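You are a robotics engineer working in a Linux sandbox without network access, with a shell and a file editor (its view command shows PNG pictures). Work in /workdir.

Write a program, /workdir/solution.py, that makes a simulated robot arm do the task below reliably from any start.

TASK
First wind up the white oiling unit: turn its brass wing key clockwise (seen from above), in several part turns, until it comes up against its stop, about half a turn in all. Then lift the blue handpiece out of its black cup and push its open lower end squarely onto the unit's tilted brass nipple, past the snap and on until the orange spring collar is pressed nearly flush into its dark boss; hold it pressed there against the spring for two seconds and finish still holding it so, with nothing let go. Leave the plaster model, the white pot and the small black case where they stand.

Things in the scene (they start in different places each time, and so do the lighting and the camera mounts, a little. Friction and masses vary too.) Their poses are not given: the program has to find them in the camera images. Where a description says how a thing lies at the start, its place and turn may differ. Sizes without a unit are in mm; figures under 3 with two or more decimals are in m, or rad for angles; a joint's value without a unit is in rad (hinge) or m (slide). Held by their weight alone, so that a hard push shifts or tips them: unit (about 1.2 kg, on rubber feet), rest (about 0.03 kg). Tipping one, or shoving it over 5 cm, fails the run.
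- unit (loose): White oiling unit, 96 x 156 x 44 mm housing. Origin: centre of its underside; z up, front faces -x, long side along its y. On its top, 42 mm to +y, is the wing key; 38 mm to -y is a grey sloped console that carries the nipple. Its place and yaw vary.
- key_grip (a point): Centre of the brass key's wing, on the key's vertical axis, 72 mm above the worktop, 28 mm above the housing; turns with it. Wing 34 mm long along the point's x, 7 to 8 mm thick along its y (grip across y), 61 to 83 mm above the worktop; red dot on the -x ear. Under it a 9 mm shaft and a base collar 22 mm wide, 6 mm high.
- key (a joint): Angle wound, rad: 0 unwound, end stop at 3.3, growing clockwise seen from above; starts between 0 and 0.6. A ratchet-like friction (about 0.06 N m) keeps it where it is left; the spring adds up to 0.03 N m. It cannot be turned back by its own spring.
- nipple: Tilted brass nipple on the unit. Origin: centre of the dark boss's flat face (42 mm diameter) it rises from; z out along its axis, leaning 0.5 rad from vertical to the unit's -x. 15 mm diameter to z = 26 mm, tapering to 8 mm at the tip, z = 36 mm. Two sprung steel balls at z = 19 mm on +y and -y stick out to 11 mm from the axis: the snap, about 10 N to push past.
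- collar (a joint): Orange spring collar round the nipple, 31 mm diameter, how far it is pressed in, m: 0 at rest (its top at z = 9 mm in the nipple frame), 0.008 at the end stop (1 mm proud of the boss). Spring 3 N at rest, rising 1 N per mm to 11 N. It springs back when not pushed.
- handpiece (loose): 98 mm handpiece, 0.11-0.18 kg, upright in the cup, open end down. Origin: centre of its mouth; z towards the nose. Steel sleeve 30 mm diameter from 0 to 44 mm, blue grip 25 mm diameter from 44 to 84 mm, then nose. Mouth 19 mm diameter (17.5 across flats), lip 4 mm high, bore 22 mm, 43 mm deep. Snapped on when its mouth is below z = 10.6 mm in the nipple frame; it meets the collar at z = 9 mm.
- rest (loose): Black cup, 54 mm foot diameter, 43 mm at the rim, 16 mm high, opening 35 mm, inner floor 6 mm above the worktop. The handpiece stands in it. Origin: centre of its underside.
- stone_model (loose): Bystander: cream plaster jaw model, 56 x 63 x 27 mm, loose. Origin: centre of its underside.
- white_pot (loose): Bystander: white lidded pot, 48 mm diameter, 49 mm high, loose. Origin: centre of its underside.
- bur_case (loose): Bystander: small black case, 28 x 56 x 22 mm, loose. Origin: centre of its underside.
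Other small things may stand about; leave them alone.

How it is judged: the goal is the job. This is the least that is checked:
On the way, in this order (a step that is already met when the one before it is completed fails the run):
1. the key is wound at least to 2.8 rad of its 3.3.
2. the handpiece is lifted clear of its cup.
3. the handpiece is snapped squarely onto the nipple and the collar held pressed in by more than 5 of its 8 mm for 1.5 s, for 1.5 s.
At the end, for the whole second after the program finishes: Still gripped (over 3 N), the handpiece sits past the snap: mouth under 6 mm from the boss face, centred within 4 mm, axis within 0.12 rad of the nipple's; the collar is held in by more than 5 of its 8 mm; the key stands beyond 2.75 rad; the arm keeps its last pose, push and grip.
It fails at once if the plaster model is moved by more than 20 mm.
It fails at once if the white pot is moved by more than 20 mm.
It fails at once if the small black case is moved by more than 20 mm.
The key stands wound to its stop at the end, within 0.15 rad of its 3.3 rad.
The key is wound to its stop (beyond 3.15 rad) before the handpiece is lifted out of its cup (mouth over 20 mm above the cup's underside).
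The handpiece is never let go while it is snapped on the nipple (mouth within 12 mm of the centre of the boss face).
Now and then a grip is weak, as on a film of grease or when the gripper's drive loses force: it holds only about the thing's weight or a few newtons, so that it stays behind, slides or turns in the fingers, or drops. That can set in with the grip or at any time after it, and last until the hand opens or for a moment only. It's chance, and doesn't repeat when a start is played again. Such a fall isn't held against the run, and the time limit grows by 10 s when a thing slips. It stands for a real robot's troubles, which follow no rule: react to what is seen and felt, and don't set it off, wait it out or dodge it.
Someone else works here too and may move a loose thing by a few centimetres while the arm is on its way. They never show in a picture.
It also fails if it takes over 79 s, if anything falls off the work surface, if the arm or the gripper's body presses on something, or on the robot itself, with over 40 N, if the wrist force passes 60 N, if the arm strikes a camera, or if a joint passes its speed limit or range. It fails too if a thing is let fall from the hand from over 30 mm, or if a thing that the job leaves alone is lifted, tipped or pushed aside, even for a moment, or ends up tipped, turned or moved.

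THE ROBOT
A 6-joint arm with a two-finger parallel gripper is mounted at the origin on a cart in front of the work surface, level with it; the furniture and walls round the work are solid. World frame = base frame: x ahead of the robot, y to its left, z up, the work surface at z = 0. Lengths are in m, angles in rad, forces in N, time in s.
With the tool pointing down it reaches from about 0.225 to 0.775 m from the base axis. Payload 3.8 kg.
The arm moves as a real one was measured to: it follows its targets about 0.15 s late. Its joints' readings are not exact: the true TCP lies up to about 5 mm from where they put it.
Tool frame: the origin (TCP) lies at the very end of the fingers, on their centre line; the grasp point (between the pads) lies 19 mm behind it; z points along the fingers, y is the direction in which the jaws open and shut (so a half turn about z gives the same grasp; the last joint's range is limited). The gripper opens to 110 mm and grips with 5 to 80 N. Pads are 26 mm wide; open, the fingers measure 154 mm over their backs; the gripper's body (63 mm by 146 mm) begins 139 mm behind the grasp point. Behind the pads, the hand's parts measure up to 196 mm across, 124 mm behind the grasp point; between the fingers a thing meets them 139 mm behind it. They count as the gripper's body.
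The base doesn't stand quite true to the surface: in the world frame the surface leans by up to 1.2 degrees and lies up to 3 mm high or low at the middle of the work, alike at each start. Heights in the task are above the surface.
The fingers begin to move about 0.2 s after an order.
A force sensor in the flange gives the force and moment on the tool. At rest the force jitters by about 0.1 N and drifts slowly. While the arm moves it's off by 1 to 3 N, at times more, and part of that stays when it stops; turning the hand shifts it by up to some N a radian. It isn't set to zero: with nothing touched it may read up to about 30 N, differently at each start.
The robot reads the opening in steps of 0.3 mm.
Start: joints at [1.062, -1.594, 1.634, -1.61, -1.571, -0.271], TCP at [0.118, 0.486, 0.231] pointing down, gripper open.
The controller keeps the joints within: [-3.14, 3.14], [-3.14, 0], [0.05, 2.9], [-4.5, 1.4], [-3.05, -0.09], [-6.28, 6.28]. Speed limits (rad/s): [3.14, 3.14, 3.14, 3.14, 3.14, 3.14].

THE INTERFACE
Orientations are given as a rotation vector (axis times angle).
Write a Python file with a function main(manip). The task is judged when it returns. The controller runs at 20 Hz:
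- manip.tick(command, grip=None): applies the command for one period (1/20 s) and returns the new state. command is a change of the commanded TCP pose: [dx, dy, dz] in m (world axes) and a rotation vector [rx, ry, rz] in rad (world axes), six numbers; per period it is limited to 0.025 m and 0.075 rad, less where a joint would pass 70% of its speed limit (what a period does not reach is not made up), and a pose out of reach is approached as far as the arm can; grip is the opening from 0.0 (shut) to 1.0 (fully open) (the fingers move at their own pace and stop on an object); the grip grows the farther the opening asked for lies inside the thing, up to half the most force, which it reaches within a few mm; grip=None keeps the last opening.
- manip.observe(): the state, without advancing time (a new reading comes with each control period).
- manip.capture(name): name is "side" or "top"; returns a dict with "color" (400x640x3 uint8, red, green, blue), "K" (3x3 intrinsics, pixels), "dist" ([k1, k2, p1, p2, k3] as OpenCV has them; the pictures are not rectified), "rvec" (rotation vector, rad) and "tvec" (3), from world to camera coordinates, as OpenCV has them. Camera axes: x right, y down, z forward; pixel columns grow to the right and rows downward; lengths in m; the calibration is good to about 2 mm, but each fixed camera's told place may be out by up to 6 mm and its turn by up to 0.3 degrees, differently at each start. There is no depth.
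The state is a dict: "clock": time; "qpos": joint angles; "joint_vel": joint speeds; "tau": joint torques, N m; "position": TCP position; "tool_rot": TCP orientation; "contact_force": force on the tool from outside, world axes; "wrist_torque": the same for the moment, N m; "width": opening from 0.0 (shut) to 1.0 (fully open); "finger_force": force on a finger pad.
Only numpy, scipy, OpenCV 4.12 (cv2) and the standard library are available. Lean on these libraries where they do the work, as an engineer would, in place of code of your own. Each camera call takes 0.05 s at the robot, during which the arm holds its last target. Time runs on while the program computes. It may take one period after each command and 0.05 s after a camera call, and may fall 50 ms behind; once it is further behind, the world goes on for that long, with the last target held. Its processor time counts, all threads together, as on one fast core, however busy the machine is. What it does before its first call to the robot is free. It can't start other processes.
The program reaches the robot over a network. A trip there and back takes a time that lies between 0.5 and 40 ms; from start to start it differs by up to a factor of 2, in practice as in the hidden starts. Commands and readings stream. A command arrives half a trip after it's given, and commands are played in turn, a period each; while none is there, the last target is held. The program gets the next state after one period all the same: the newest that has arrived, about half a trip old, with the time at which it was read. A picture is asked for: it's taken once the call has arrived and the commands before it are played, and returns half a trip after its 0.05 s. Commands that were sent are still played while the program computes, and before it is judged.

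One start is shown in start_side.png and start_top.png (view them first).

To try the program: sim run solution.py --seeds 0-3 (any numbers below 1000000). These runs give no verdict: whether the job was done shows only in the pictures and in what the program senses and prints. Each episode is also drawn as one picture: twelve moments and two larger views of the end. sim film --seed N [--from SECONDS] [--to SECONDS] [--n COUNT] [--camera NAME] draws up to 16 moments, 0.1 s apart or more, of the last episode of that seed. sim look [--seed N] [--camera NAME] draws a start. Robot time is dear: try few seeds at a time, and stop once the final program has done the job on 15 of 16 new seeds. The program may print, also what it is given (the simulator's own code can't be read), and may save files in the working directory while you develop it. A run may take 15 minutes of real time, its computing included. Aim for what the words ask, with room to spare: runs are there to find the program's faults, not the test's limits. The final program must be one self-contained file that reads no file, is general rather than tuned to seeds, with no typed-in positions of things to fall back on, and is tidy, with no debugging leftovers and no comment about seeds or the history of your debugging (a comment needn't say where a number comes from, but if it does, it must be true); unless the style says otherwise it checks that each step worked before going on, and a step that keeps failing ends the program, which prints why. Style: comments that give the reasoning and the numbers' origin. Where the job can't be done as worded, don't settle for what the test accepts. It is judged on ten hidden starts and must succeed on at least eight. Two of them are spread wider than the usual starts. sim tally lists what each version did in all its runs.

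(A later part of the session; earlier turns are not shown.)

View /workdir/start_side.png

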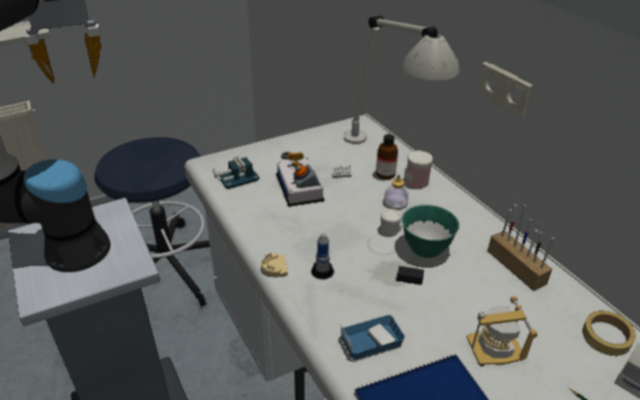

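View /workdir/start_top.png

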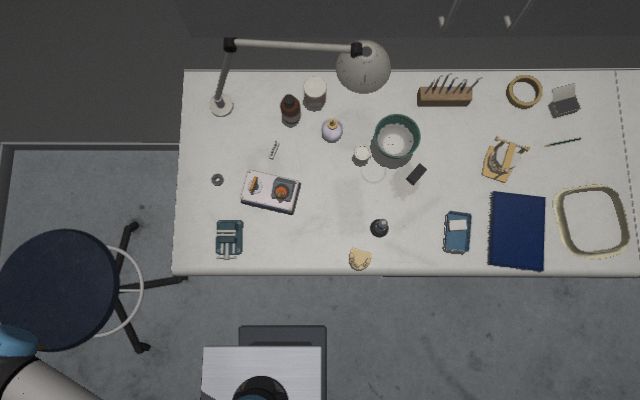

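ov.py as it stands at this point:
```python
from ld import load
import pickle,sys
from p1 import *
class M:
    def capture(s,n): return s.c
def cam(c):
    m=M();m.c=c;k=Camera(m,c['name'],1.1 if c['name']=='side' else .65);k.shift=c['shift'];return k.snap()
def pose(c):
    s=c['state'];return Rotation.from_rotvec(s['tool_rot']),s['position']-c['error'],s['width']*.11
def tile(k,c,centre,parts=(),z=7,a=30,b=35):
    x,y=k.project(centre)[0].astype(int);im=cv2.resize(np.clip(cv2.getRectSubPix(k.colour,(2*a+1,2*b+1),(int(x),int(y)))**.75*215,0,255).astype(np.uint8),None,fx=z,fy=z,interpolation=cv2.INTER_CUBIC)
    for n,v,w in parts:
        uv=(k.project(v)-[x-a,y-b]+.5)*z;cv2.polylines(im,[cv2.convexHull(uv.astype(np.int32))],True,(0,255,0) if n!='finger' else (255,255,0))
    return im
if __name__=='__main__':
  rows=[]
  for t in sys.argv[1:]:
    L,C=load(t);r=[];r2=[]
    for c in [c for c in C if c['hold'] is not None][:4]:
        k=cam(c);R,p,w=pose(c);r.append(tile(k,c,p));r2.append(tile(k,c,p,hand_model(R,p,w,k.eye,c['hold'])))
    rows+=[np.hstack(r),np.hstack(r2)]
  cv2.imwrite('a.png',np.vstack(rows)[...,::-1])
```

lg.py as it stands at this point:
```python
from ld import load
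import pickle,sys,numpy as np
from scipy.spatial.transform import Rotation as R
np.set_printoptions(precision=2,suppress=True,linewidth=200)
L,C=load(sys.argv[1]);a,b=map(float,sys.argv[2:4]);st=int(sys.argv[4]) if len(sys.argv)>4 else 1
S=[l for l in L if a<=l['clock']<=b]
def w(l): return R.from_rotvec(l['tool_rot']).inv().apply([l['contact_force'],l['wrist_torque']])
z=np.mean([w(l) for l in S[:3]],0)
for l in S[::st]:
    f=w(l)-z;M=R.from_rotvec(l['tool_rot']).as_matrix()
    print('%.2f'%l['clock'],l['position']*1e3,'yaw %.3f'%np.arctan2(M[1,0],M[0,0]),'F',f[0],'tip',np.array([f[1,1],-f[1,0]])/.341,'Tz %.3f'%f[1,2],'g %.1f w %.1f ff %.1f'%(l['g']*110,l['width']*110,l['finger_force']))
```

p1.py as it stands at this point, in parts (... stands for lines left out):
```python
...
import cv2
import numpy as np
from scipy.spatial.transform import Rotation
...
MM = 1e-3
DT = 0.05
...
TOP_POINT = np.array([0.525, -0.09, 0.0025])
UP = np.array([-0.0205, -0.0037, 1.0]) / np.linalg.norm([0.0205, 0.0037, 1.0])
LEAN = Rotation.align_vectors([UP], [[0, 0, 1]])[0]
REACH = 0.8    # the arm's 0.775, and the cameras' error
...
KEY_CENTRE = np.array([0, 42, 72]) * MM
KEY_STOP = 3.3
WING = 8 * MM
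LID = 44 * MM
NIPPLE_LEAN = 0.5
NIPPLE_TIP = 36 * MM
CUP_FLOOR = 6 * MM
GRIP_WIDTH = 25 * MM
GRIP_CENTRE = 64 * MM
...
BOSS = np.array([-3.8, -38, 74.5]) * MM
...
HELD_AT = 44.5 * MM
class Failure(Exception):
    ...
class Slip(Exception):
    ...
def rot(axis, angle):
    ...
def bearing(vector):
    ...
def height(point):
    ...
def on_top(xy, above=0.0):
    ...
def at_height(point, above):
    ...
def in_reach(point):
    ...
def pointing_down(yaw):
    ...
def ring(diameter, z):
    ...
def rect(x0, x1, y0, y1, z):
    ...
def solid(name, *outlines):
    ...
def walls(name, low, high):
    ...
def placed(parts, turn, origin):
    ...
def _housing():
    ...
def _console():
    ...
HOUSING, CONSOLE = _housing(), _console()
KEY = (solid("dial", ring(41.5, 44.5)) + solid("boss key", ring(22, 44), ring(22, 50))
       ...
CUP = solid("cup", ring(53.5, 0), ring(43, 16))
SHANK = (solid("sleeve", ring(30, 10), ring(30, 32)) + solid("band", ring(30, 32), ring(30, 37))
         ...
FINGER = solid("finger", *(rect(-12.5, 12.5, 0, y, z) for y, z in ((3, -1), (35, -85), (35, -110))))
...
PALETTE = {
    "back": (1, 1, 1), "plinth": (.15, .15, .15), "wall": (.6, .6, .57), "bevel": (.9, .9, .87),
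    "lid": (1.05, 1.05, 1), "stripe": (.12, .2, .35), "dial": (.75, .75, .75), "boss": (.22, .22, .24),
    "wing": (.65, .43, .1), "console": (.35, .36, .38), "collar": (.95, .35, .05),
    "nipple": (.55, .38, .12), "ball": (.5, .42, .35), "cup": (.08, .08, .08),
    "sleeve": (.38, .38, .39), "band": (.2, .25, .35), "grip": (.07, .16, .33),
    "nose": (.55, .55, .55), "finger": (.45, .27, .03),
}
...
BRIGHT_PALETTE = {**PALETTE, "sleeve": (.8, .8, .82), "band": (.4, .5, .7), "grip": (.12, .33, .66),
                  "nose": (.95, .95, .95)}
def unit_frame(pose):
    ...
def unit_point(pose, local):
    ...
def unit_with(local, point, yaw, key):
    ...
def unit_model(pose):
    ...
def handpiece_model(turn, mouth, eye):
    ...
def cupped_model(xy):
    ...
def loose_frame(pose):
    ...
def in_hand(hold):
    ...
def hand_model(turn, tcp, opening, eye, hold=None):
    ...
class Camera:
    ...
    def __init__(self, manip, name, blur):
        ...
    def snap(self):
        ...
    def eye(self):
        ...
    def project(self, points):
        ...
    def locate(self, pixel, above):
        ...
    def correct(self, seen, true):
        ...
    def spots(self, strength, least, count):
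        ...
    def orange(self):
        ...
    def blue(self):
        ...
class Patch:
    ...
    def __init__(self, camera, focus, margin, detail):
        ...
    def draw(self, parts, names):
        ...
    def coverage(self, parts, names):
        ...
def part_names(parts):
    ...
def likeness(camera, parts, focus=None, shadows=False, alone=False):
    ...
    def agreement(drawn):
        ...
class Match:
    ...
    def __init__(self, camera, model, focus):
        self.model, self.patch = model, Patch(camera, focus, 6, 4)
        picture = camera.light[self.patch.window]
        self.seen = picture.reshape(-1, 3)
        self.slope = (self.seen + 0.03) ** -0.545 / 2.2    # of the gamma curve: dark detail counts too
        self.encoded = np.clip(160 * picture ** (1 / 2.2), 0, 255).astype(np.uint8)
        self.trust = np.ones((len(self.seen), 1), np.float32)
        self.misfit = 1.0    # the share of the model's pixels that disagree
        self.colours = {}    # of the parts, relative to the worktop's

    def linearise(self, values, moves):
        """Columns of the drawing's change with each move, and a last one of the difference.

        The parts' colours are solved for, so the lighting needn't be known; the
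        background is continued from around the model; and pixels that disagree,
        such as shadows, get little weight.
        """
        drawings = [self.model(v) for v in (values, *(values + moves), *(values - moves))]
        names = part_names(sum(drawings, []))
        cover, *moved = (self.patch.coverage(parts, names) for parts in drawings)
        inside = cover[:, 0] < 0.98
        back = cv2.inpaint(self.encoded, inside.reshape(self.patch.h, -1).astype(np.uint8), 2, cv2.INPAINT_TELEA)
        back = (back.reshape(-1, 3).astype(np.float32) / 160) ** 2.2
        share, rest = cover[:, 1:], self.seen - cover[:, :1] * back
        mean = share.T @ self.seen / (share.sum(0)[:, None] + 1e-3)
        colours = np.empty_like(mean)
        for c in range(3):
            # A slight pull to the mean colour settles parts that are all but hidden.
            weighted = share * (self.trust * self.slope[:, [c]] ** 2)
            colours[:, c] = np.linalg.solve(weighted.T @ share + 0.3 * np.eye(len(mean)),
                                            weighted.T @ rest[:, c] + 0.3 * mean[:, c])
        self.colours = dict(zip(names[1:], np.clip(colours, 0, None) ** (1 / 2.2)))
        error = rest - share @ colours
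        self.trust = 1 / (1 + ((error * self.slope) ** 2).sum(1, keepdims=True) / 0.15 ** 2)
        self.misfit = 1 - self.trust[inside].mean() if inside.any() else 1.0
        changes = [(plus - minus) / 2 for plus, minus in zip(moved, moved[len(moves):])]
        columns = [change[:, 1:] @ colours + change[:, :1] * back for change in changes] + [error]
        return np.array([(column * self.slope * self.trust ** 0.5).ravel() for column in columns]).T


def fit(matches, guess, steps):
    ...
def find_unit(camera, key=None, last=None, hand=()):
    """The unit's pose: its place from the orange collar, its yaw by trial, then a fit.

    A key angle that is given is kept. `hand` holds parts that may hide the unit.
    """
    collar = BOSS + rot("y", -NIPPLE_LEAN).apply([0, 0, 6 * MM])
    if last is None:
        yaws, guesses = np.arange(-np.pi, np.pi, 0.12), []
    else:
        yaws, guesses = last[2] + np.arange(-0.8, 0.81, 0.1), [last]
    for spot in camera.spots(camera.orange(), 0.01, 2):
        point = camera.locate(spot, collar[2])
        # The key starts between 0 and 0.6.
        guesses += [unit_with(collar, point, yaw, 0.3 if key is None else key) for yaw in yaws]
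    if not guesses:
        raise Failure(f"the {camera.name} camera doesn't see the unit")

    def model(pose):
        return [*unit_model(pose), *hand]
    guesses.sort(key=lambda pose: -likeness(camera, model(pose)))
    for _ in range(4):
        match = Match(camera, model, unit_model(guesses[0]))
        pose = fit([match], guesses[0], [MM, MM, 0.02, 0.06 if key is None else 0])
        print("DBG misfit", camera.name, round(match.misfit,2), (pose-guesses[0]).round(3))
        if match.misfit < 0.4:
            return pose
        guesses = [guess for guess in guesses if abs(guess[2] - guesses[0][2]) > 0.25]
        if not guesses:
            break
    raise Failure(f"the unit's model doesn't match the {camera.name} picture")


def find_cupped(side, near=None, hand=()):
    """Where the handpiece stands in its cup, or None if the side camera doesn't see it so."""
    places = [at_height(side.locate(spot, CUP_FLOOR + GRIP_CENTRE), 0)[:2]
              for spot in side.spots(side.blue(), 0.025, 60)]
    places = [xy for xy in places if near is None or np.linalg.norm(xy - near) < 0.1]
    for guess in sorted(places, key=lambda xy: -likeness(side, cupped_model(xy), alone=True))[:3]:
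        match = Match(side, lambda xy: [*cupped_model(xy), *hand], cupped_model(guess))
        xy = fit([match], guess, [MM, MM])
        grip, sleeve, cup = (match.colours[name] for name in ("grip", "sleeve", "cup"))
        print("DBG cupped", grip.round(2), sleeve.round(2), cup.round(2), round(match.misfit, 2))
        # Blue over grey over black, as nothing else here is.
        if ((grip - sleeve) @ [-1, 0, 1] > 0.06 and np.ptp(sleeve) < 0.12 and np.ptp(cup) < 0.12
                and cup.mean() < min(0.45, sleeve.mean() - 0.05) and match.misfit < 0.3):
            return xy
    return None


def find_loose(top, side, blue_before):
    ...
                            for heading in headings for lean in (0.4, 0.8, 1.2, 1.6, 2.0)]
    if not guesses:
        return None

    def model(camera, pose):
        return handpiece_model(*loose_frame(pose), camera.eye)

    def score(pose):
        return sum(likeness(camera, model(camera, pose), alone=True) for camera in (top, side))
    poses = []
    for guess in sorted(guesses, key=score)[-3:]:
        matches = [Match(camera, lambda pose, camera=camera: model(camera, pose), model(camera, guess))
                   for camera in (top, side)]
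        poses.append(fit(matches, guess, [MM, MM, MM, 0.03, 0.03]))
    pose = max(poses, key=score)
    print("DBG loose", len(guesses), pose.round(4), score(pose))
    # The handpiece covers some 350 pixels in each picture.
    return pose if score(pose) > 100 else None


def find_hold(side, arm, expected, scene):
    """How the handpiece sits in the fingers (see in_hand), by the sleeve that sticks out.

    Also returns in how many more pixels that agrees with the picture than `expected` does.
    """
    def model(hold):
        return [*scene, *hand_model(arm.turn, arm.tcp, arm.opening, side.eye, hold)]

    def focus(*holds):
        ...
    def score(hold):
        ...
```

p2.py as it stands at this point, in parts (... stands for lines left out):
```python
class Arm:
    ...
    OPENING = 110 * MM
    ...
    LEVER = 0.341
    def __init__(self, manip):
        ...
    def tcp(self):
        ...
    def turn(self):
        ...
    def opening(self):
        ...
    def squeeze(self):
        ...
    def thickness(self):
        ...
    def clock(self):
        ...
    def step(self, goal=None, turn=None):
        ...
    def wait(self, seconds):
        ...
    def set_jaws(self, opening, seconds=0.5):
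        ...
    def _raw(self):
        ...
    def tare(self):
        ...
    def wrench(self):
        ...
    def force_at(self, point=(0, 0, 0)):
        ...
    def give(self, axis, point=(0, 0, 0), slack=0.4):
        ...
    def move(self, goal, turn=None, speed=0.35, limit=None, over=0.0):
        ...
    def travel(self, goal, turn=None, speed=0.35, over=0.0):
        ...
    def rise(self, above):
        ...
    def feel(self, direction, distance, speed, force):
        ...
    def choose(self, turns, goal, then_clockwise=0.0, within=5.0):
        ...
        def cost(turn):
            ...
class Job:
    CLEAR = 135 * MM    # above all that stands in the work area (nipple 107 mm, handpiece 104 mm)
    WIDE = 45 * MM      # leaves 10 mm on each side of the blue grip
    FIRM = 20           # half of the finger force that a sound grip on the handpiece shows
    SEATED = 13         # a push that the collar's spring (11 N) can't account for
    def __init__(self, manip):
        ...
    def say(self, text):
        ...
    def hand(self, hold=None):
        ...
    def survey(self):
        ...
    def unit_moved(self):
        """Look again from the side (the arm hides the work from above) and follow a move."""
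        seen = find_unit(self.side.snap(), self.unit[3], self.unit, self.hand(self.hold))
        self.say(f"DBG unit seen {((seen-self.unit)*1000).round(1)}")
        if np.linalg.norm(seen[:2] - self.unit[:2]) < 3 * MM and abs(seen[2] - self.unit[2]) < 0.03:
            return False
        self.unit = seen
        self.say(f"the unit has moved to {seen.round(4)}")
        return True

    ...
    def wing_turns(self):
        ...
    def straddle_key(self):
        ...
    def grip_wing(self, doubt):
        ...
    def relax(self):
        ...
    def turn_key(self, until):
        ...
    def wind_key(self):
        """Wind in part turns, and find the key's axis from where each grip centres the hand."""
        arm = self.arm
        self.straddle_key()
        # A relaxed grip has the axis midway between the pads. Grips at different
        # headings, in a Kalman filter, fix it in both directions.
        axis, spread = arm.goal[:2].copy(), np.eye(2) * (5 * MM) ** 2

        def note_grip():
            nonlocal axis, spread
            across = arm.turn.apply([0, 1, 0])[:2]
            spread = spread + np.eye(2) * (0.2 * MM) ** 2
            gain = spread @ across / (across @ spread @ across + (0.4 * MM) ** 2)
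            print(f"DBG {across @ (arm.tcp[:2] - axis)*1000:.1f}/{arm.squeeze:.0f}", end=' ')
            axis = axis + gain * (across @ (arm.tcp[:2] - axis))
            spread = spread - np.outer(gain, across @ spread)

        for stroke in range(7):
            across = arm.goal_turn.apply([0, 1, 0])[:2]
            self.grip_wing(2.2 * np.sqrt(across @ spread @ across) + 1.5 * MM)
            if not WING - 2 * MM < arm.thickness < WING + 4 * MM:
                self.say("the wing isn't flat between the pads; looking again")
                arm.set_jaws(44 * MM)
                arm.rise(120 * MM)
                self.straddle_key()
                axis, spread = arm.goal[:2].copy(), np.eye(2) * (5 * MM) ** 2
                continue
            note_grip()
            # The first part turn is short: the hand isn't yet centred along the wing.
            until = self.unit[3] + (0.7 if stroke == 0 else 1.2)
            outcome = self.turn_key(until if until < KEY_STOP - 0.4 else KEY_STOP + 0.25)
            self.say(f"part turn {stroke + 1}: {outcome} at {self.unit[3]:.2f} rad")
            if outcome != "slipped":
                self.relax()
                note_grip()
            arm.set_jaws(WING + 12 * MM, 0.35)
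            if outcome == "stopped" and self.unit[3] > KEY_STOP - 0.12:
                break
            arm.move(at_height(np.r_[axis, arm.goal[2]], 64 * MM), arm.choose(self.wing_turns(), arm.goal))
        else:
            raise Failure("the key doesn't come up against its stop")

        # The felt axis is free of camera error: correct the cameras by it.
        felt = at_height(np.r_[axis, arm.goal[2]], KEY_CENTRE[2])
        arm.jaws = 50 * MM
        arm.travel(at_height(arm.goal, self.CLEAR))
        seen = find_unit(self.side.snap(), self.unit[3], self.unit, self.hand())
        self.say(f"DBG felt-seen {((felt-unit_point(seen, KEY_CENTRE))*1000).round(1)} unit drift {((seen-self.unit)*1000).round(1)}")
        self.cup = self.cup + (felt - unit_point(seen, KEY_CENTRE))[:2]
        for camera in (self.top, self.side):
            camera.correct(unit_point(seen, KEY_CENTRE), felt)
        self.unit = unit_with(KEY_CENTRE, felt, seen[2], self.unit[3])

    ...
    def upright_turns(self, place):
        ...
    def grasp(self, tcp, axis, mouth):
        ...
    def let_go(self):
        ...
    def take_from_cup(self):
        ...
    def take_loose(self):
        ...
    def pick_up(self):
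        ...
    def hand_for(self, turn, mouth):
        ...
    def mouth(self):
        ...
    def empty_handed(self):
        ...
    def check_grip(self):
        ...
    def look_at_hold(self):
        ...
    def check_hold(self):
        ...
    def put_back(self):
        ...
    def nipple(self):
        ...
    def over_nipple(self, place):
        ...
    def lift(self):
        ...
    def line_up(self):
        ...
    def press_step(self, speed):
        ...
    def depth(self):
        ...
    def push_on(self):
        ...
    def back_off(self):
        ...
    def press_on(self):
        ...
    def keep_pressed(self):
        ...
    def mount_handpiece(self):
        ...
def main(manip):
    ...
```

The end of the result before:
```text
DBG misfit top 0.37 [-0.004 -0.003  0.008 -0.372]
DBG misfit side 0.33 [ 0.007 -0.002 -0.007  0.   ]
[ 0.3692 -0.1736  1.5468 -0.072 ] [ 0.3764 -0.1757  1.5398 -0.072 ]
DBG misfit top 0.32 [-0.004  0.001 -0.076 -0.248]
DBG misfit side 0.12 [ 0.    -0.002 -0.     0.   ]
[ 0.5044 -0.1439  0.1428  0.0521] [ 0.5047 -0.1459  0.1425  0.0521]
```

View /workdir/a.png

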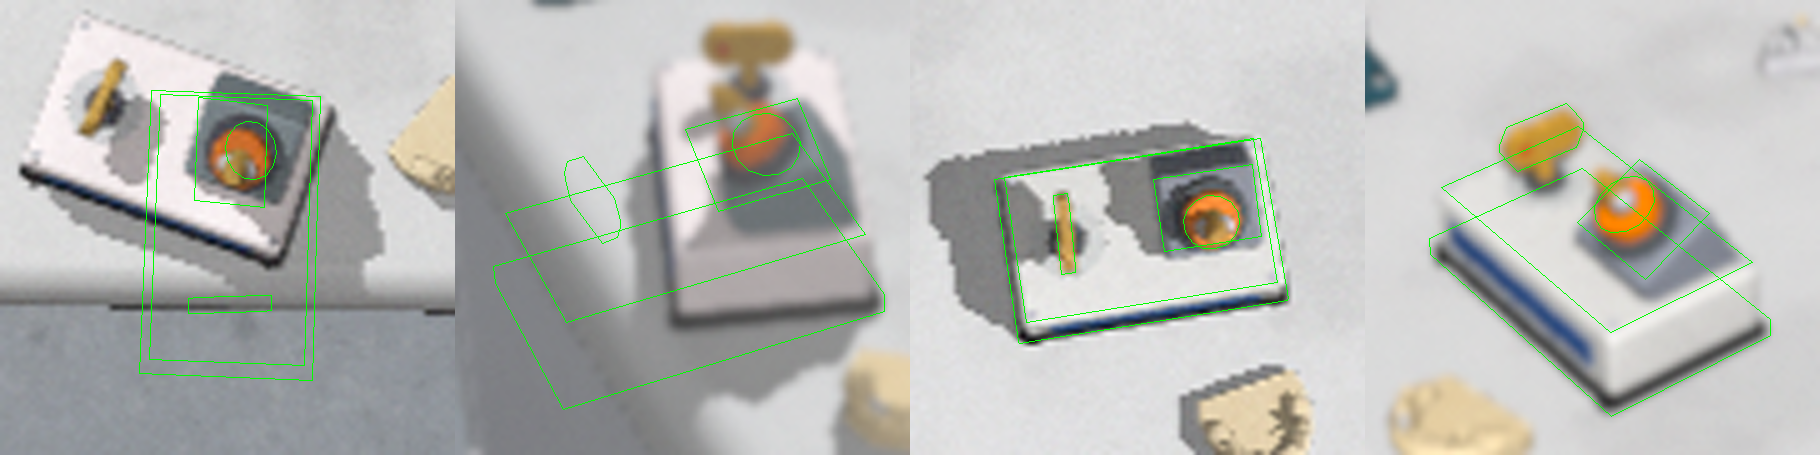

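```bash
cd /workdir; python3 - <<'E'
s=open('p1.py').read()
i=s.index("    guesses.sort(key=lambda pose: -likeness(camera, model(pose)))");j=s.index("        guesses = [guess for guess in guesses if")
s=s[:i]+'''
    def score(pose):
        return likeness(camera, model(pose), shadows=True)
    guesses.sort(key=score, reverse=True)
    nudges = [np.array([dx * MM, dy * MM, turn, 0]) for dx in (0, -4, 4) for dy in (0, -4, 4)
              for turn in (0, -0.06, 0.06)]
    for _ in range(4):
        guess = max((guesses[0] + nudge for nudge in nudges), key=score)
        match = Match(camera, model, unit_model(guess))
        pose = fit([match], guess, [MM, MM, 0.02, 0.06 if key is None else 0])
        # The wing and the collar, as far as they show, must have their warm colours.
        warm = [match.colours[name] @ [1, 0, -1] for name in ("wing", "wing top", "collar") if name in match.colours]
        print("DBG misfit", camera.name, round(match.misfit,2), ((pose-guess)*1000).round(), np.round(warm,2))
        if match.misfit < 0.5 and min(warm, default=0) > 0.1:
            return pose
'''+s[j:]
s=s.replace("self.colours = dict(zip(names[1:], np.clip(colours, 0, None) ** (1 / 2.2)))","self.colours = {name: np.clip(colour, 0, None) ** (1 / 2.2)\n                        for name, colour, area in zip(names[1:], colours, share.sum(0)) if area > 20}")
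s=s.replace("# of the parts, relative to the worktop's","# of the parts that show well, relative to the worktop's")
s=s.replace('''(match.colours[name] for name in ("grip", "sleeve", "cup"))''','''(match.colours.get(name, np.ones(3)) for name in ("grip", "sleeve", "cup"))''')
open('p1.py','w').write(s)
E
cat > t7.py <<'E'
from ov import *
np.set_printoptions(precision=3,suppress=True,linewidth=200)
for t in sys.argv[1:]:
    L,C=load(t)
    for c in C[2:]:
        if c['name']!='side': continue
        k=cam(c);R,p,w=pose(c)
        if np.linalg.norm(p[:2]-c['unit'][:2])>.13: continue
        try: print(t,'%.1f'%c['state']['clock'],((find_unit(k,c['unit'][3],c['unit'],hand_model(R,p,w,k.eye,c['hold']))-c['unit'])*1e3).round(1))
        except Failure as e: print(t,c['state']['clock'],e)
E
export OMP_NUM_THREADS=1 OPENBLAS_NUM_THREADS=1; python3 t5.py | cut -c1-70 | grep -E "misfit|found|grip"| grep -v cupped | sed 's/DBG//g;s/grip.*//' | tr '\n' ' ' | sed 's/found [^]]*]/&\n/g' | tr -s ' '; python3 t7.py 31598 06896 01541 28165
```

```text
 misfit top 0.14 [ 1. -0. -73. 19.] [0.61 0.75] misfit side 0.1 [ 0. -6. -4. 0.] [0.29 0.55 0.7 ] 01611 [ 0.44 -0.15 -0.03 0.32] [ 0. -10. -4.] [ 1. -9.] found [-0.03 -0.08]
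 misfit top 0.13 [ 2. 2. -91. 120.] [0.5 0.58 0.73] misfit side 0.13 [-1. -1. 3. 0.] [0.39 0.62 0.87] 10336 [ 0.42 -0.07 0.07 0.42] [-1. 3. 3.] [-0. -0.] found [ 0.01 -0.03]
 misfit top 0.12 [-2. -1. 4. 57.] [0.25 0.5 0.56] misfit side 0.14 [-4. -5. 57. 0.] [0.49 0.6 0.81] 11078 [ 0.62 -0.12 -0.32 0.36] [-4. -9. -3.] [-5. -8.] found [-0. -0.02]
 misfit top 0.12 [ -2. 2. 20. 266.] [0.32 0.54 0.65] misfit side 0.14 [ 1. 1. -46. 0.] [0.38 0.71 0.71] 15000 [ 0.52 -0.1 0.3 0.57] [-8. -4. -6.] [-8. -4.] found [0. 0.02]
 misfit top 0.14 [ -0. -1. -31. -197.] [0.58 0.68] misfit side 0.13 [-3. -4. 54. 0.] [0.27 0.59 0.56] 16005 [ 0.51 -0.11 0.13 0.1 ] [-7. 0. -6.] [-7. 0.] found [-0.02 -0.01]
 misfit top 0.16 [ -1. 1. -45. 66.] [0.44 0.53 0.63] misfit side 0.1 [-2. -1. 0. 0.] [0.45 0.57 0.77] 21520 [ 0.61 -0.22 -0.25 0.37] [-2. 3. 0.] [-2. 2.] found [-0. -0.01]
 misfit top 0.15 [ 0. -1. -33. -257.] [0.52 0.61] misfit side 0.13 [ 1. -4. 3. 0.] [0.51 0.68 0.91] 25743 [ 0.49 -0.12 0.01 0.04] [-3. -8. 3.] [-3. -9.] found [0.01 0.04]
 misfit top 0.16 [ 1. 1. -52. 2.] [0.23 0.6 0.71] misfit side 0.1 [-2. -3. -1. 0.] [0.27 0.73 0.58] 26143 [ 0.53 -0.12 0.11 0.3 ] [-2. 1. -1.] [-2. 0.] found [-0.01 -0.02]
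 misfit top 0.12 [ 0. 2. 1. -125.] [0.57 0.71] misfit side 0.12 [-3. 0. 4. 0.] [0.42 0.63 0.83] 27207 [ 0.48 -0.17 0.28 0.18] [-7. -4. 4.] [-5. -4.] found [-0.02 0.02]
 misfit top 0.16 [ 0. 1. -96. 166.] [-0.02 0.48 0.53] misfit top 0.15 [-11. 2. 202. 175.] [0.14 0.5 0.6 ] misfit side 0.16 [-2. 1. 52. 0.] [0.38 0.57 0.86] 29223 [ 0.55 -0.06 -0.18 0.48] [ 4. 5. -8.] [2. 4.] found [-0.02 -0.05]
 misfit top 0.2 [ -1. -2. -25. 86.] [0. 0.58 0.66] misfit top 0.55 [ 5. 0. 62. 463.] [-0.04 -0.02 0.43] misfit top 0.51 [ 5. 1. -31. -550.] [-0.04 0.2 ] misfit top 0.37 [ -7. 4. 135. 321.] [0.27 0.04 0.67] DBG misfit side 0.18 [ 0. -0.  8.  0.] [0.34 0.67 0.59]
31598 2.9 [ 0.3 -0.2  8.1  0. ]
DBG misfit side 0.16 [ 0. -1.  7.  0.] [0.37 0.58]
31598 6.4 [ 0.1 -0.9  7.5  0. ]
DBG misfit side 0.17 [ 1.  0. 14.  0.] [0.36 0.5  0.59]
31598 21.2 [ 0.6  0.4 13.7  0. ]
DBG misfit side 0.19 [-1. -1. -4.  0.] [0.34 0.84 0.9 ]
31598 28.5 [-0.7 -1.2 -3.6  0. ]
DBG misfit side 0.2 [-1. -1. -0.  0.] [0.33 0.86 0.85]
31598 29.3 [-0.9 -1.3 -0.5  0. ]
DBG misfit side 0.24 [-1. -1. -7.  0.] [0.33 0.83]
31598 35.0 [-0.8 -1.4 -7.1  0. ]
DBG misfit side 0.27 [-1. -0. -2.  0.] [0.41 0.52 0.7 ]
06896 3.4 [-0.7 -0.5 -1.8  0. ]
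DBG misfit side 0.32 [-1. -0. -1.  0.] [0.35 0.7 ]
06896 6.8 [-0.6 -0.3 -0.9  0. ]
DBG misfit side 0.3 [-1. -1. -1.  0.] [0.39 0.43 0.7 ]
06896 21.6 [-0.6 -0.5 -0.9  0. ]
DBG misfit side 0.21 [0. 0. 2. 0.] [0.48 0.63 0.7 ]
06896 29.1 [0.3 0.1 1.9 0. ]
DBG misfit side 0.23 [0. 0. 1. 0.] [0.49 0.73]
06896 29.9 [0.4 0.4 0.6 0. ]
DBG misfit side 0.23 [ 1. -4. -2.  0.] [0.47]
06896 35.9 [ 0.7  0.4 -2.1  0. ]
DBG misfit side 0.22 [ 1.  6. -2.  0.] [0.41 0.52 0.58]
01541 3.0 [16.8 -7.5 -2.1  0. ]
DBG misfit side 0.15 [ 0. -0.  2.  0.] [0.42 0.74 0.58]
01541 3.8 [ 0.1 -0.4  2.1  0. ]
DBG misfit side 0.21 [ 0. -0.  3.  0.] [0.48 0.57]
01541 7.3 [ 0.3 -0.1  3.   0. ]
DBG misfit side 0.14 [ 0. -1.  2.  0.] [0.41 0.8  0.61]
01541 21.8 [ 0.  -0.6  1.8  0. ]
DBG misfit side 0.17 [ 0. -0. -0.  0.] [0.41 0.86]
01541 30.6 [ 0.1 -0.2 -0.4  0. ]
DBG misfit side 0.18 [ 0. -0. -1.  0.] [0.42 0.85]
01541 30.6 [ 0.1 -0.1 -0.9  0. ]
DBG misfit side 0.18 [ 0.  0. -3.  0.] [0.52]
01541 39.3 [ 0.2  0.4 -2.5  0. ]
DBG misfit side 0.21 [ 2.  0. 11.  0.] [0.35 0.14 0.69]
28165 3.1 [-12.5  20.9  10.6   0. ]
DBG misfit side 0.19 [ -0.  -3. -18.   0.] [0.35 0.11 0.69]
28165 3.8 [ -0.2   0.9 -18.5   0. ]
DBG misfit side 0.18 [ -0.  -3. -20.   0.] [0.35 0.7 ]
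28165 7.2 [ -0.1   0.9 -20.5   0. ]
DBG misfit side 0.18 [ -0.  -3. -20.   0.] [0.35 0.12 0.76]
28165 22.0 [ -0.2   0.8 -19.9   0. ]
Traceback (most recent call last):
  File "/workdir/t5.py", line 7, in <module>
    u=find_unit(top);s=find_unit(side,u[3],u)
  File "/workdir/p1.py", line 454, in find_unit
    raise Failure(f"the unit's model doesn't match the {camera.name} picture")
p1.Failure: the unit's model doesn't match the top picture
```

```bash
cd /workdir; python3 - <<'E'
s=open('p1.py').read()
i=s.index("        # The wing and the collar, as far");j=s.index("            return pose\n",i)
s=s[:i]+'''        # The wing and the collar, as far as they show, must have their warm colours.
        warm = [max((colour[0] - colour[2] for name, colour in match.colours.items() if name in faces), default=1)
                for faces in (("wing", "wing top"), ("collar", "collar side"))]
        print("DBG misfit", camera.name, round(match.misfit,2), ((pose-guess)*1000).round(), np.round(warm,2)) if min(warm)<.3 or match.misfit>.3 else 0
        if match.misfit < 0.5 and min(warm) > 0.15:
'''+s[j:]
open('p1.py','w').write(s)
s=open('p2.py').read()
s=s.replace("abs(seen[2] - self.unit[2]) < 0.03","abs(seen[2] - self.unit[2]) < 0.04").replace("felt, seen[2], self.unit[3])","felt, (seen[2] + self.unit[2]) / 2, self.unit[3])")
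open('p2.py','w').write(s)
E
export OMP_NUM_THREADS=1 OPENBLAS_NUM_THREADS=1; python3 t5.py | cut -c1-70 | grep -E "misfit|found|grip"| grep -v cupped | sed 's/DBG//g;s/grip.*//' | tr '\n' ' ' | sed 's/found [^]]*]/&\n/g' | tr -s ' '
cat p1.py p2.py rec.py > dev.py; sim run dev.py --seeds 3-5
```

```text
01611 [ 0.44 -0.15 -0.03 0.32] [ 0. -10. -4.] [ 1. -9.] found [-0.03 -0.08]
 10336 [ 0.42 -0.07 0.07 0.42] [-1. 3. 3.] [-0. -0.] found [ 0.01 -0.03]
 11078 [ 0.62 -0.12 -0.32 0.36] [-4. -9. -3.] [-5. -8.] found [-0. -0.02]
 15000 [ 0.52 -0.1 0.3 0.57] [-8. -4. -6.] [-8. -4.] found [0. 0.02]
 16005 [ 0.51 -0.11 0.13 0.1 ] [-7. 0. -6.] [-7. 0.] found [-0.02 -0.01]
 21520 [ 0.61 -0.22 -0.25 0.37] [-2. 3. 0.] [-2. 2.] found [-0. -0.01]
 25743 [ 0.49 -0.12 0.01 0.04] [-3. -8. 3.] [-3. -9.] found [0.01 0.04]
 26143 [ 0.53 -0.12 0.11 0.3 ] [-2. 1. -1.] [-2. 0.] found [-0.01 -0.02]
 27207 [ 0.48 -0.17 0.28 0.18] [-7. -4. 4.] [-5. -4.] found [-0.02 0.02]
 29223 [ 0.55 -0.06 -0.18 0.47] [ 6. 5. -9.] [2. 4.] found [-0.01 -0.02]
 29654 [ 0.48 -0.1 -0.35 0.39] [-14. -2. 8.] [-13. -2.] found [0.01 0.04]
 32739 [ 0.52 -0.16 -0.27 0.04] [-2. 1. -0.] [-3. -3.] found [-0. 0.02]
 36002 [ 0.59 -0.03 0.25 0.55] [ 3. -2. -4.] [ 4. -1.] found [0.01 0.09]
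 37348 [ 0.57 -0. 0.01 0.08] [ -4. -14. 2.] [ -3. -13.] found [0.04 0.05]
 39769 [ 0.55 -0.13 0.29 0.02] [-16. -17. -6.] [-15. -13.] found [-0. -0.03]
 49092 [ 0.42 -0.14 -0.33 0.1 ] [10. 5. 7.] [9. 3.] found [-149.66 -14.95]
 misfit top 0.35 [ -0. 1. -17. -241.] [0.56 0.79] 67897 [ 0.5 -0.14 0.14 0.06] [ 0. -2. -0.] [-0. -0.] found [-0.02 -0.03]
 71606 [ 0.48 -0.05 0.13 0.44] [ 1. -7. 2.] [ 3. -8.] found [-0.03 -0.02]
 77163 [ 0.64 -0.18 -0.1 0.14] [ -1. -12. -2.] [ -1. -11.] found [ 0. -0.07]
 81607 [ 0.59 -0.01 0.01 0.46] [-9. -0. 4.] [-6. -2.] found [0.01 0.01]
 seed 3: ran (43.95 s, 1.68 s of it while the program computed)
  peaks (forces smoothed over 0.04 s; joint_speed as a share of its limit): {'wrist_N': 14.52, 'joint_speed': 0.28}; upsets: ['unit was moved 25 mm at 2.4 s']
  printed:
    log 28418
    DBG cupped [0.   0.13 0.28] [0.3  0.29 0.31] [0.1  0.1  0.11] 0.05
      0.0 s  unit at [ 0.5916 -0.0297 -0.2556  0.0565], handpiece at [ 0.5637 -0.3476]
      3.4 s  DBG unit seen [-12.6  20.8  10.1   0. ]
      3.4 s  the unit has moved to [ 0.5791 -0.0089 -0.2455  0.0565]
      4.2 s  DBG unit seen [ -0.1   0.7 -16.6   0. ]
      7.2 s  DBG lid 0.9
      7.8 s  DBG unit seen [ -0.    0.7 -19.3   0. ]
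    DBG 6.5/17  12.1 s  part turn 1: turned at 0.75 rad
    DBG 1.0/17 DBG 0.0/17  16.3 s  part turn 2: turned at 1.95 rad
    DBG 0.1/17 DBG 0.0/17  21.8 s  part turn 3: stopped at 3.32 rad
    DBG -0.0/21  23.2 s  DBG felt-seen [2.8 5.1 0.1] unit drift [ -0.1   0.7 -18.5   0. ]
    DBG cupped [0.   0.13 0.28] [0.3  0.28 0.3 ] [0.05 0.05 0.06] 0.07
     25.6 s  DBG cup shift 2.1
     29.0 s  DBG shoulder 1.9350518965132015
     29.6 s  DBG grip w 22.0 ff 40.0 F [ 0.2 -0.1 -1. ]
    DBG hold [ 0.  -6.5 -8.5] [-0.3  0.  -6.5] 13.6
     30.4 s  the handpiece is lifted
     33.2 s  DBG unit seen [-1.1 -0.8  4.8  0. ]
    DBG hold [  1.    7.8 -68.7] [-2.1  0.   7.7] -25.2
     42.6 s  DBG final [-0.5 -0.1  0.6] [-0.2 -0.1 14.7]
     42.6 s  done: holding it pressed on with 15 N, gripped with 40 N
seed 4: ran (42.51 s, 1.59 s of it while the program computed)
  peaks (forces smoothed over 0.04 s; joint_speed as a share of its limit): {'wrist_N': 16.74, 'joint_speed': 0.29}
  printed:
    log 72182
    DBG cupped [0.21 0.26 0.36] [0.36 0.35 0.37] [0.21 0.21 0.21] 0.04
      0.0 s  unit at [ 0.4837 -0.057   0.1342  0.4391], handpiece at [ 0.4576 -0.3635]
    DBG misfit side 0.15 [ 0.  0. -1.  0.] [0.27 0.71]
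      3.3 s  DBG unit seen [ 0.2  0.2 -1.3  0. ]
      6.3 s  DBG lid 0.1
    DBG misfit side 0.17 [ 0. -4. -2.  0.] [0.26 0.65]
      6.9 s  DBG unit seen [ 0.2  0.4 -2.   0. ]
    DBG 2.6/16  11.7 s  part turn 1: turned at 1.13 rad
    DBG 3.5/17 DBG 0.1/18  15.9 s  part turn 2: turned at 2.33 rad
    DBG 1.6/19 DBG 0.4/18  21.0 s  part turn 3: stopped at 3.31 rad
    DBG 0.3/23 DBG misfit side 0.15 [-1. -1.  0.  0.] [0.26 0.59]
     22.4 s  DBG felt-seen [7.6 0.3 0.2] unit drift [-0.6 -0.7  0.4  0. ]
    DBG cupped [0.18 0.23 0.34] [0.33 0.32 0.34] [0.17 0.17 0.17] 0.1
     24.7 s  DBG cup shift 0.7
     28.0 s  DBG shoulder 1.107078397713887
     28.6 s  DBG grip w 22.0 ff 40.0 F [ 0.  -0.3 -0.6]
    DBG hold [  2.1  -5.2 -82. ] [-1.6  0.  -5.3] -7.2
     29.4 s  the handpiece is lifted
    DBG misfit side 0.17 [ 0. -5.  9.  0.] [0.26 0.56]
     32.0 s  DBG unit seen [ 0.1 -0.7  8.6  0. ]
    DBG hold [-1.2  1.4 19.5] [-0.4  0.   1.3] -1.6
     41.1 s  DBG final [ 1.6 -0.6  1. ] [ 0.  -0.2 13.9]
     41.1 s  done: holding it pressed on with 14 N, gripped with 40 N
seed 5: ran (42.71 s, 2.2 s of it while the program computed)
  peaks (forces smoothed over 0.04 s; joint_speed as a share of its limit): {'wrist_N': 18.19, 'joint_speed': 0.3}
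  printed:
    log 12420
    DBG misfit top 0.53 [   1.   -1.   -8. -503.] [0.08 0.42]
    DBG cupped [0.03 0.12 0.26] [0.29 0.26 0.28] [0.07 0.07 0.07] 0.07
      0.0 s  unit at [ 0.4226 -0.0665  0.0689  0.4229], handpiece at [ 0.3977 -0.3472]
      3.2 s  DBG unit seen [ 0.2  0.2 -4.   0. ]
      6.3 s  DBG lid -0.1
    DBG misfit side 0.21 [ 0. -4. -4.  0.] [0.29 0.81]
      6.9 s  DBG unit seen [ 0.1  0.3 -4.2  0. ]
    DBG -0.7/18  12.0 s  part turn 1: turned at 1.12 rad
    DBG 2.6/19 DBG 0.0/18  16.2 s  part turn 2: turned at 2.31 rad
    DBG 0.1/19 DBG -0.0/18  21.2 s  part turn 3: stopped at 3.31 rad
    DBG -0.1/23  22.7 s  DBG felt-seen [ 3.  -2.3  0.1] unit drift [ 0.2  0.3 -8.9  0. ]
    DBG cupped [0.   0.1  0.21] [0.23 0.21 0.23] [0. 0. 0.] 0.07
     25.0 s  DBG cup shift 0.2
     28.2 s  DBG shoulder 1.1610723250424597
     28.8 s  DBG grip w 22.0 ff 40.1 F [ 0.1 -0.3 -0.3]
    DBG hold [   1.6   -1.8 -112.6] [-3.4  0.  -2.1] -9.1
     29.6 s  the handpiece is lifted
     32.1 s  DBG unit seen [0.1 0.3 1.7 0. ]
    DBG hold [-0.8 -1.2 17.7] [-0.   0.  -1.2] -2.2
     41.3 s  DBG final [ 0.8 -0.9  0.8] [ 0.1 -0.1 14.3]
     41.3 s  done: holding it pressed on with 14 N, gripped with 40 N
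seed 3 drawn, picture: /workdir/pics/film_38_3.png
seed 4 drawn, picture: /workdir/pics/film_38_4.png
seed 5 drawn, picture: /workdir/pics/film_38_5.png
3 run
```

```bash
cd /workdir; python3 lg.py 72182 8 21.5 4 | cut -c1-125; python3 lg.py 12420 16.8 21.6 4| cut -c1-125
```

```text
8.03 [476.81 -15.67  65.92] yaw 2.837 F [ 0.1   0.07 -0.05] tip [0.   0.01] Tz 0.001 g 26.7 w 30.1 ff 0.0
8.23 [476.8  -15.63  65.91] yaw 2.837 F [ 0.   -0.12  0.05] tip [-0.01 -0.03] Tz -0.004 g 23.9 w 27.2 ff 0.0
8.43 [476.79 -15.61  65.89] yaw 2.837 F [-0.22  0.03  0.01] tip [0.   0.03] Tz -0.004 g 21.1 w 24.6 ff 0.0
8.63 [476.78 -15.61  65.88] yaw 2.837 F [ 0.1  -0.2  -0.09] tip [0.04 0.  ] Tz 0.004 g 18.3 w 21.7 ff 0.0
8.83 [476.79 -15.63  65.88] yaw 2.837 F [ 0.15 -0.04 -0.12] tip [ 0.02 -0.01] Tz 0.006 g 15.5 w 19.1 ff 0.0
9.03 [476.77 -15.65  65.88] yaw 2.837 F [-0.21 -0.02 -0.11] tip [0.03 0.02] Tz 0.005 g 12.7 w 16.2 ff 0.0
9.23 [476.78 -15.64  65.87] yaw 2.837 F [-0.16  0.01 -0.2 ] tip [0.   0.03] Tz 0.009 g 9.9 w 13.3 ff 0.0
9.43 [476.88 -15.28  65.89] yaw 2.837 F [ 0.44  4.27 -0.  ] tip [-0.    3.98] Tz 0.012 g 7.8 w 10.7 ff 2.1
9.63 [477.24 -14.05  65.92] yaw 2.837 F [-0.01  4.31 -0.35] tip [-0.03  4.17] Tz 0.008 g 5.0 w 8.1 ff 2.2
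9.83 [477.44 -13.47  65.94] yaw 2.837 F [-0.06  4.6  -0.34] tip [0.05 4.8 ] Tz 0.007 g 5.0 w 5.8 ff 12.7
10.03 [477.45 -13.36  65.89] yaw 2.837 F [ 0.11  2.91 -0.27] tip [0.12 3.1 ] Tz 0.003 g 5.0 w 5.5 ff 16.4
10.23 [477.53 -13.17  65.91] yaw 2.837 F [ 0.33 -0.14 -0.38] tip [ 0.18 -0.04] Tz -0.007 g 5.0 w 5.5 ff 16.4
10.43 [477.55 -13.09  65.91] yaw 2.825 F [ 1.04 -1.13 -0.59] tip [ 0.23 -0.64] Tz -0.049 g 5.0 w 5.5 ff 16.4
10.63 [477.65 -12.75  65.92] yaw 2.728 F [0.6  1.99 0.39] tip [0.1  3.15] Tz -0.087 g 5.0 w 5.5 ff 17.3
10.83 [477.91 -12.08  65.95] yaw 2.561 F [0.43 4.63 0.52] tip [0.65 5.79] Tz -0.089 g 5.0 w 5.5 ff 18.0
11.03 [478.36 -11.35  66.  ] yaw 2.382 F [0.53 3.76 0.39] tip [0.48 5.23] Tz -0.084 g 5.0 w 5.5 ff 18.0
11.23 [478.93 -10.67  66.01] yaw 2.237 F [-0.03  2.09  1.52] tip [-0.06  4.52] Tz -0.065 g 5.0 w 5.5 ff 17.9
11.43 [479.42 -10.29  66.  ] yaw 2.164 F [-0.24 -0.31  0.9 ] tip [-0.08  2.25] Tz -0.049 g 5.0 w 5.5 ff 17.7
11.63 [479.68 -10.13  65.97] yaw 2.140 F [ 0.11 -3.04 -0.58] tip [ 0.33 -0.37] Tz -0.050 g 5.0 w 5.5 ff 17.3
11.83 [479.74 -10.1   65.97] yaw 2.137 F [-0.22 -3.2  -0.76] tip [ 0.34 -0.68] Tz -0.049 g 5.0 w 5.5 ff 17.2
12.03 [479.75 -10.08  65.98] yaw 2.137 F [-0.43 -2.87 -0.57] tip [ 0.14 -0.44] Tz -0.036 g 20.0 w 5.5 ff 17.2
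12.23 [479.76 -10.1   65.97] yaw 2.137 F [-0.34 -2.62 -0.05] tip [-0.12 -0.24] Tz 0.031 g 20.0 w 18.4 ff 0.0
12.43 [480.78 -11.69  66.  ] yaw 2.139 F [-0.19 -3.21 -0.17] tip [-0.03 -0.24] Tz 0.030 g 12.7 w 20.1 ff 0.0
12.63 [482.47 -14.46  65.98] yaw 2.142 F [-0.05 -2.69 -0.48] tip [-0.12 -0.2 ] Tz 0.013 g 12.7 w 17.5 ff 0.0
12.83 [482.63 -14.7   65.98] yaw 2.143 F [-0.24 -2.68 -0.31] tip [-0.1  -0.24] Tz 0.030 g 12.7 w 12.9 ff 0.0
13.03 [482.66 -14.71  66.  ] yaw 2.143 F [ 0.16 -2.71 -0.52] tip [-0.1  -0.25] Tz 0.020 g 9.9 w 12.6 ff 0.0
13.23 [482.65 -14.74  66.  ] yaw 2.143 F [ 0.05 -2.72 -0.49] tip [-0.08 -0.24] Tz 0.031 g 7.5 w 10.7 ff 0.0
13.43 [482.67 -14.78  66.03] yaw 2.143 F [ 0.3  -2.6  -0.26] tip [-0.08 -0.24] Tz 0.026 g 7.5 w 7.8 ff 0.1
13.63 [482.67 -14.71  66.  ] yaw 2.143 F [-0.08 -2.59 -0.56] tip [-0.08 -0.08] Tz 0.016 g 5.0 w 7.4 ff 0.2
13.83 [482.72 -14.69  66.01] yaw 2.143 F [ 0.12 -2.01 -0.33] tip [-0.12  0.46] Tz -0.018 g 5.0 w 5.5 ff 17.9
14.03 [482.72 -14.65  66.01] yaw 2.142 F [ 0.09 -2.4  -0.67] tip [0.01 0.27] Tz -0.048 g 5.0 w 5.5 ff 18.2
14.23 [482.78 -14.61  66.02] yaw 2.097 F [ 0.3  -2.02 -0.32] tip [0.14 0.71] Tz -0.045 g 5.0 w 5.5 ff 18.4
14.43 [482.99 -14.5   66.09] yaw 1.954 F [-0.87 -0.97  0.35] tip [0.08 2.03] Tz -0.055 g 5.0 w 5.5 ff 18.5
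14.63 [483.26 -14.39  66.09] yaw 1.778 F [-0.57 -1.2   0.74] tip [0.06 2.28] Tz -0.040 g 5.0 w 5.5 ff 18.6
14.83 [483.53 -14.3   66.03] yaw 1.598 F [-1.71 -2.52  0.69] tip [-0.    1.65] Tz -0.033 g 5.0 w 5.5 ff 18.6
15.03 [483.9  -14.32  66.09] yaw 1.418 F [-2.37 -2.6   1.16] tip [-0.11  1.5 ] Tz -0.031 g 5.0 w 5.5 ff 18.7
15.23 [484.23 -14.36  66.11] yaw 1.238 F [-3.32 -2.25  1.22] tip [-0.12  1.77] Tz -0.026 g 5.0 w 5.5 ff 18.7
15.43 [484.48 -14.48  66.12] yaw 1.075 F [-3.77 -2.77  0.89] tip [-0.08  1.57] Tz -0.017 g 5.0 w 5.5 ff 18.8
15.63 [484.64 -14.57  66.07] yaw 0.985 F [-4.53 -3.88 -0.11] tip [-0.32  0.49] Tz -0.010 g 5.0 w 5.5 ff 18.8
15.83 [484.74 -14.67  66.06] yaw 0.949 F [-4.96 -4.74 -0.57] tip [-0.64  0.  ] Tz -0.001 g 5.0 w 5.5 ff 18.8
16.03 [484.74 -14.66  66.06] yaw 0.944 F [-4.73 -4.49 -0.59] tip [-0.52 -0.14] Tz -0.004 g 5.0 w 5.5 ff 18.8
16.23 [484.76 -14.68  66.07] yaw 0.943 F [-4.9  -4.91 -0.43] tip [-0.48 -0.18] Tz -0.003 g 20.0 w 5.5 ff 18.8
16.43 [484.71 -14.66  66.05] yaw 0.943 F [-4.88 -4.86 -0.42] tip [-0.63 -0.33] Tz 0.075 g 20.0 w 15.9 ff 0.0
16.63 [484.59 -14.79  66.06] yaw 0.944 F [-4.49 -4.61 -0.41] tip [-0.55 -0.3 ] Tz 0.083 g 20.0 w 20.1 ff 0.0
16.83 [483.76 -15.57  66.04] yaw 0.947 F [-4.85 -4.44 -0.32] tip [-0.66 -0.32] Tz 0.083 g 12.6 w 20.1 ff 0.0
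17.03 [483.64 -15.68  66.03] yaw 0.948 F [-4.92 -4.55 -0.44] tip [-0.62 -0.29] Tz 0.071 g 12.6 w 12.9 ff 0.0
17.23 [483.66 -15.69  66.04] yaw 0.948 F [-4.83 -4.73 -0.35] tip [-0.6 -0.3] Tz 0.081 g 10.5 w 12.6 ff 0.0
17.43 [483.61 -15.66  66.  ] yaw 0.948 F [-4.94 -4.85 -0.17] tip [-0.65 -0.3 ] Tz 0.074 g 7.7 w 11.0 ff 0.0
17.63 [483.64 -15.69  66.03] yaw 0.948 F [-4.86 -4.39 -0.29] tip [-0.62 -0.22] Tz 0.079 g 7.5 w 8.4 ff 0.0
17.83 [483.7  -15.73  66.07] yaw 0.948 F [-4.65 -3.79 -0.24] tip [-0.6   0.44] Tz 0.057 g 5.0 w 7.4 ff 0.5
18.03 [483.81 -15.83  66.09] yaw 0.948 F [-4.26 -2.65  0.92] tip [-0.42  1.84] Tz 0.022 g 5.0 w 5.5 ff 17.1
18.23 [483.9  -15.86  66.08] yaw 0.948 F [-4.46 -3.7  -0.14] tip [-0.65  0.59] Tz 0.030 g 5.0 w 5.5 ff 18.1
18.43 [483.93 -15.92  66.03] yaw 0.947 F [-5.01 -4.94 -0.9 ] tip [-0.86 -0.64] Tz 0.012 g 5.0 w 5.5 ff 18.1
18.63 [483.95 -15.92  66.06] yaw 0.902 F [-4.9  -5.21 -1.38] tip [-0.96 -0.67] Tz -0.026 g 5.0 w 5.5 ff 18.5
18.83 [483.98 -15.92  66.08] yaw 0.759 F [-5.42 -4.12 -0.87] tip [-0.86 -0.22] Tz -0.024 g 5.0 w 5.5 ff 18.6
19.03 [484.   -15.92  66.05] yaw 0.583 F [-6.18 -3.59 -0.77] tip [-0.82  0.27] Tz -0.012 g 5.0 w 5.5 ff 18.8
19.23 [484.   -15.98  66.05] yaw 0.406 F [-6.51 -3.44 -0.33] tip [-0.66  0.47] Tz -0.017 g 5.0 w 5.5 ff 18.8
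19.43 [484.04 -16.02  66.08] yaw 0.277 F [-6.73 -2.73 -0.24] tip [-0.66  0.34] Tz -0.025 g 5.0 w 5.5 ff 18.8
19.63 [484.02 -16.04  66.03] yaw 0.205 F [-7.08 -2.52 -0.85] tip [-0.73  0.11] Tz -0.005 g 5.0 w 5.5 ff 18.8
19.83 [484.04 -16.09  66.06] yaw 0.160 F [-7.38 -2.51 -1.05] tip [-0.74  0.1 ] Tz -0.012 g 5.0 w 5.5 ff 18.8
20.03 [484.04 -16.1   66.07] yaw 0.120 F [-6.87 -2.22 -0.33] tip [-0.68  0.13] Tz -0.020 g 5.0 w 5.5 ff 18.8
20.23 [484.02 -16.11  66.06] yaw 0.080 F [-7.06 -2.5  -0.87] tip [-0.67  0.18] Tz -0.021 g 5.0 w 5.5 ff 18.8
20.43 [484.06 -16.14  66.06] yaw 0.040 F [-6.95 -2.53 -0.41] tip [-0.65  0.15] Tz -0.011 g 5.0 w 5.5 ff 18.8
20.63 [484.03 -16.14  66.07] yaw -0.000 F [-7.78 -1.89 -0.74] tip [-0.68  0.18] Tz -0.015 g 5.0 w 5.5 ff 18.8
20.83 [484.03 -16.13  66.05] yaw -0.040 F [-7.42 -1.69 -0.83] tip [-0.64  0.16] Tz -0.029 g 5.0 w 5.5 ff 18.8
21.03 [484.04 -16.17  66.06] yaw -0.080 F [-8.12 -1.81 -0.65] tip [-0.65  0.25] Tz -0.269 g 5.0 w 5.5 ff 25.0
21.23 [484.03 -16.16  66.05] yaw -0.075 F [-7.75 -1.71 -0.83] tip [-0.67  0.15] Tz -0.178 g 5.0 w 5.5 ff 22.6
21.43 [484.03 -16.16  66.07] yaw -0.070 F [-7.81 -1.73 -0.84] tip [-0.62 -0.02] Tz -0.149 g 20.0 w 5.5 ff 21.9
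16.81 [422.12 -26.92  64.53] yaw 0.892 F [-0.14  0.19  0.04] tip [-0.   -0.01] Tz -0.002 g 20.0 w 19.7 ff 0.0
17.01 [421.99 -26.96  64.54] yaw 0.896 F [ 0.25 -0.23 -0.34] tip [-0.02 -0.04] Tz 0.007 g 12.6 w 20.1 ff 0.0
17.21 [421.92 -26.97  64.55] yaw 0.898 F [ 0.03 -0.27  0.16] tip [-0.03 -0.05] Tz 0.006 g 12.6 w 13.9 ff 0.0
17.41 [421.91 -26.96  64.56] yaw 0.898 F [-0.1  -0.12  0.09] tip [-0.02 -0.03] Tz -0.001 g 11.9 w 12.6 ff 0.0
17.61 [421.92 -26.97  64.57] yaw 0.898 F [ 0.05 -0.05  0.15] tip [ 0.   -0.04] Tz 0.000 g 9.1 w 12.3 ff 0.0
17.81 [421.89 -26.97  64.51] yaw 0.898 F [-0.01 -0.31  0.23] tip [-0.03 -0.05] Tz 0.006 g 7.5 w 9.7 ff 0.0
18.01 [421.9  -26.96  64.54] yaw 0.898 F [-0.05 -0.22  0.01] tip [-0.04 -0.06] Tz 0.013 g 5.0 w 7.4 ff 0.1
18.21 [421.91 -26.96  64.57] yaw 0.898 F [-0.11 -0.48 -0.31] tip [-0.1  -0.38] Tz -0.045 g 5.0 w 6.1 ff 7.8
18.41 [421.88 -26.95  64.53] yaw 0.898 F [-0.23 -0.51 -0.34] tip [-0.13 -0.36] Tz -0.040 g 5.0 w 5.5 ff 18.2
18.61 [421.9  -26.96  64.56] yaw 0.893 F [-0.08 -0.48 -0.5 ] tip [-0.1  -0.36] Tz -0.079 g 5.0 w 5.5 ff 18.7
18.81 [421.88 -26.94  64.54] yaw 0.819 F [ 0.82  0.14 -0.59] tip [-0.03 -0.25] Tz -0.081 g 5.0 w 5.5 ff 18.8
19.01 [421.92 -26.96  64.57] yaw 0.659 F [ 1.85  0.37 -0.38] tip [ 0.18 -0.14] Tz -0.057 g 5.0 w 5.5 ff 19.0
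19.21 [421.88 -26.93  64.53] yaw 0.480 F [ 3.79  1.31 -0.45] tip [ 0.44 -0.05] Tz -0.004 g 5.0 w 5.5 ff 19.0
19.41 [421.9  -26.95  64.55] yaw 0.309 F [ 5.16  1.93 -1.19] tip [0.65 0.06] Tz 0.050 g 5.0 w 5.5 ff 19.1
19.61 [421.9  -26.93  64.55] yaw 0.193 F [ 6.3   1.52 -0.76] tip [ 0.56 -0.01] Tz 0.079 g 5.0 w 5.5 ff 19.1
19.81 [421.89 -26.87  64.51] yaw 0.130 F [ 6.69  1.41 -1.19] tip [ 0.35 -0.19] Tz 0.107 g 5.0 w 5.5 ff 19.1
20.01 [421.93 -26.89  64.53] yaw 0.087 F [ 6.62  1.96 -1.19] tip [ 0.36 -0.16] Tz 0.119 g 5.0 w 5.5 ff 19.1
20.21 [421.96 -26.89  64.57] yaw 0.046 F [ 7.19  1.36 -1.39] tip [ 0.36 -0.2 ] Tz 0.130 g 5.0 w 5.5 ff 19.1
20.41 [421.94 -26.88  64.55] yaw 0.006 F [ 7.48  1.36 -0.96] tip [ 0.37 -0.13] Tz 0.145 g 5.0 w 5.5 ff 19.1
20.61 [421.94 -26.89  64.55] yaw -0.034 F [ 8.24  0.99 -1.32] tip [ 0.44 -0.1 ] Tz 0.169 g 5.0 w 5.5 ff 19.1
20.81 [421.91 -26.85  64.51] yaw -0.074 F [ 7.71  1.32 -1.25] tip [ 0.33 -0.04] Tz 0.161 g 5.0 w 5.5 ff 19.2
21.01 [421.94 -26.9   64.54] yaw -0.114 F [ 8.67  1.44 -1.44] tip [ 0.42 -0.02] Tz 0.202 g 5.0 w 5.5 ff 19.2
21.21 [421.95 -26.88  64.55] yaw -0.153 F [ 9.26  1.5  -1.54] tip [0.6  0.14] Tz -0.045 g 5.0 w 5.5 ff 25.6
21.41 [422.02 -26.89  64.56] yaw -0.147 F [ 9.41  0.87 -1.57] tip [ 0.71 -0.01] Tz 0.062 g 5.0 w 5.5 ff 22.8
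```

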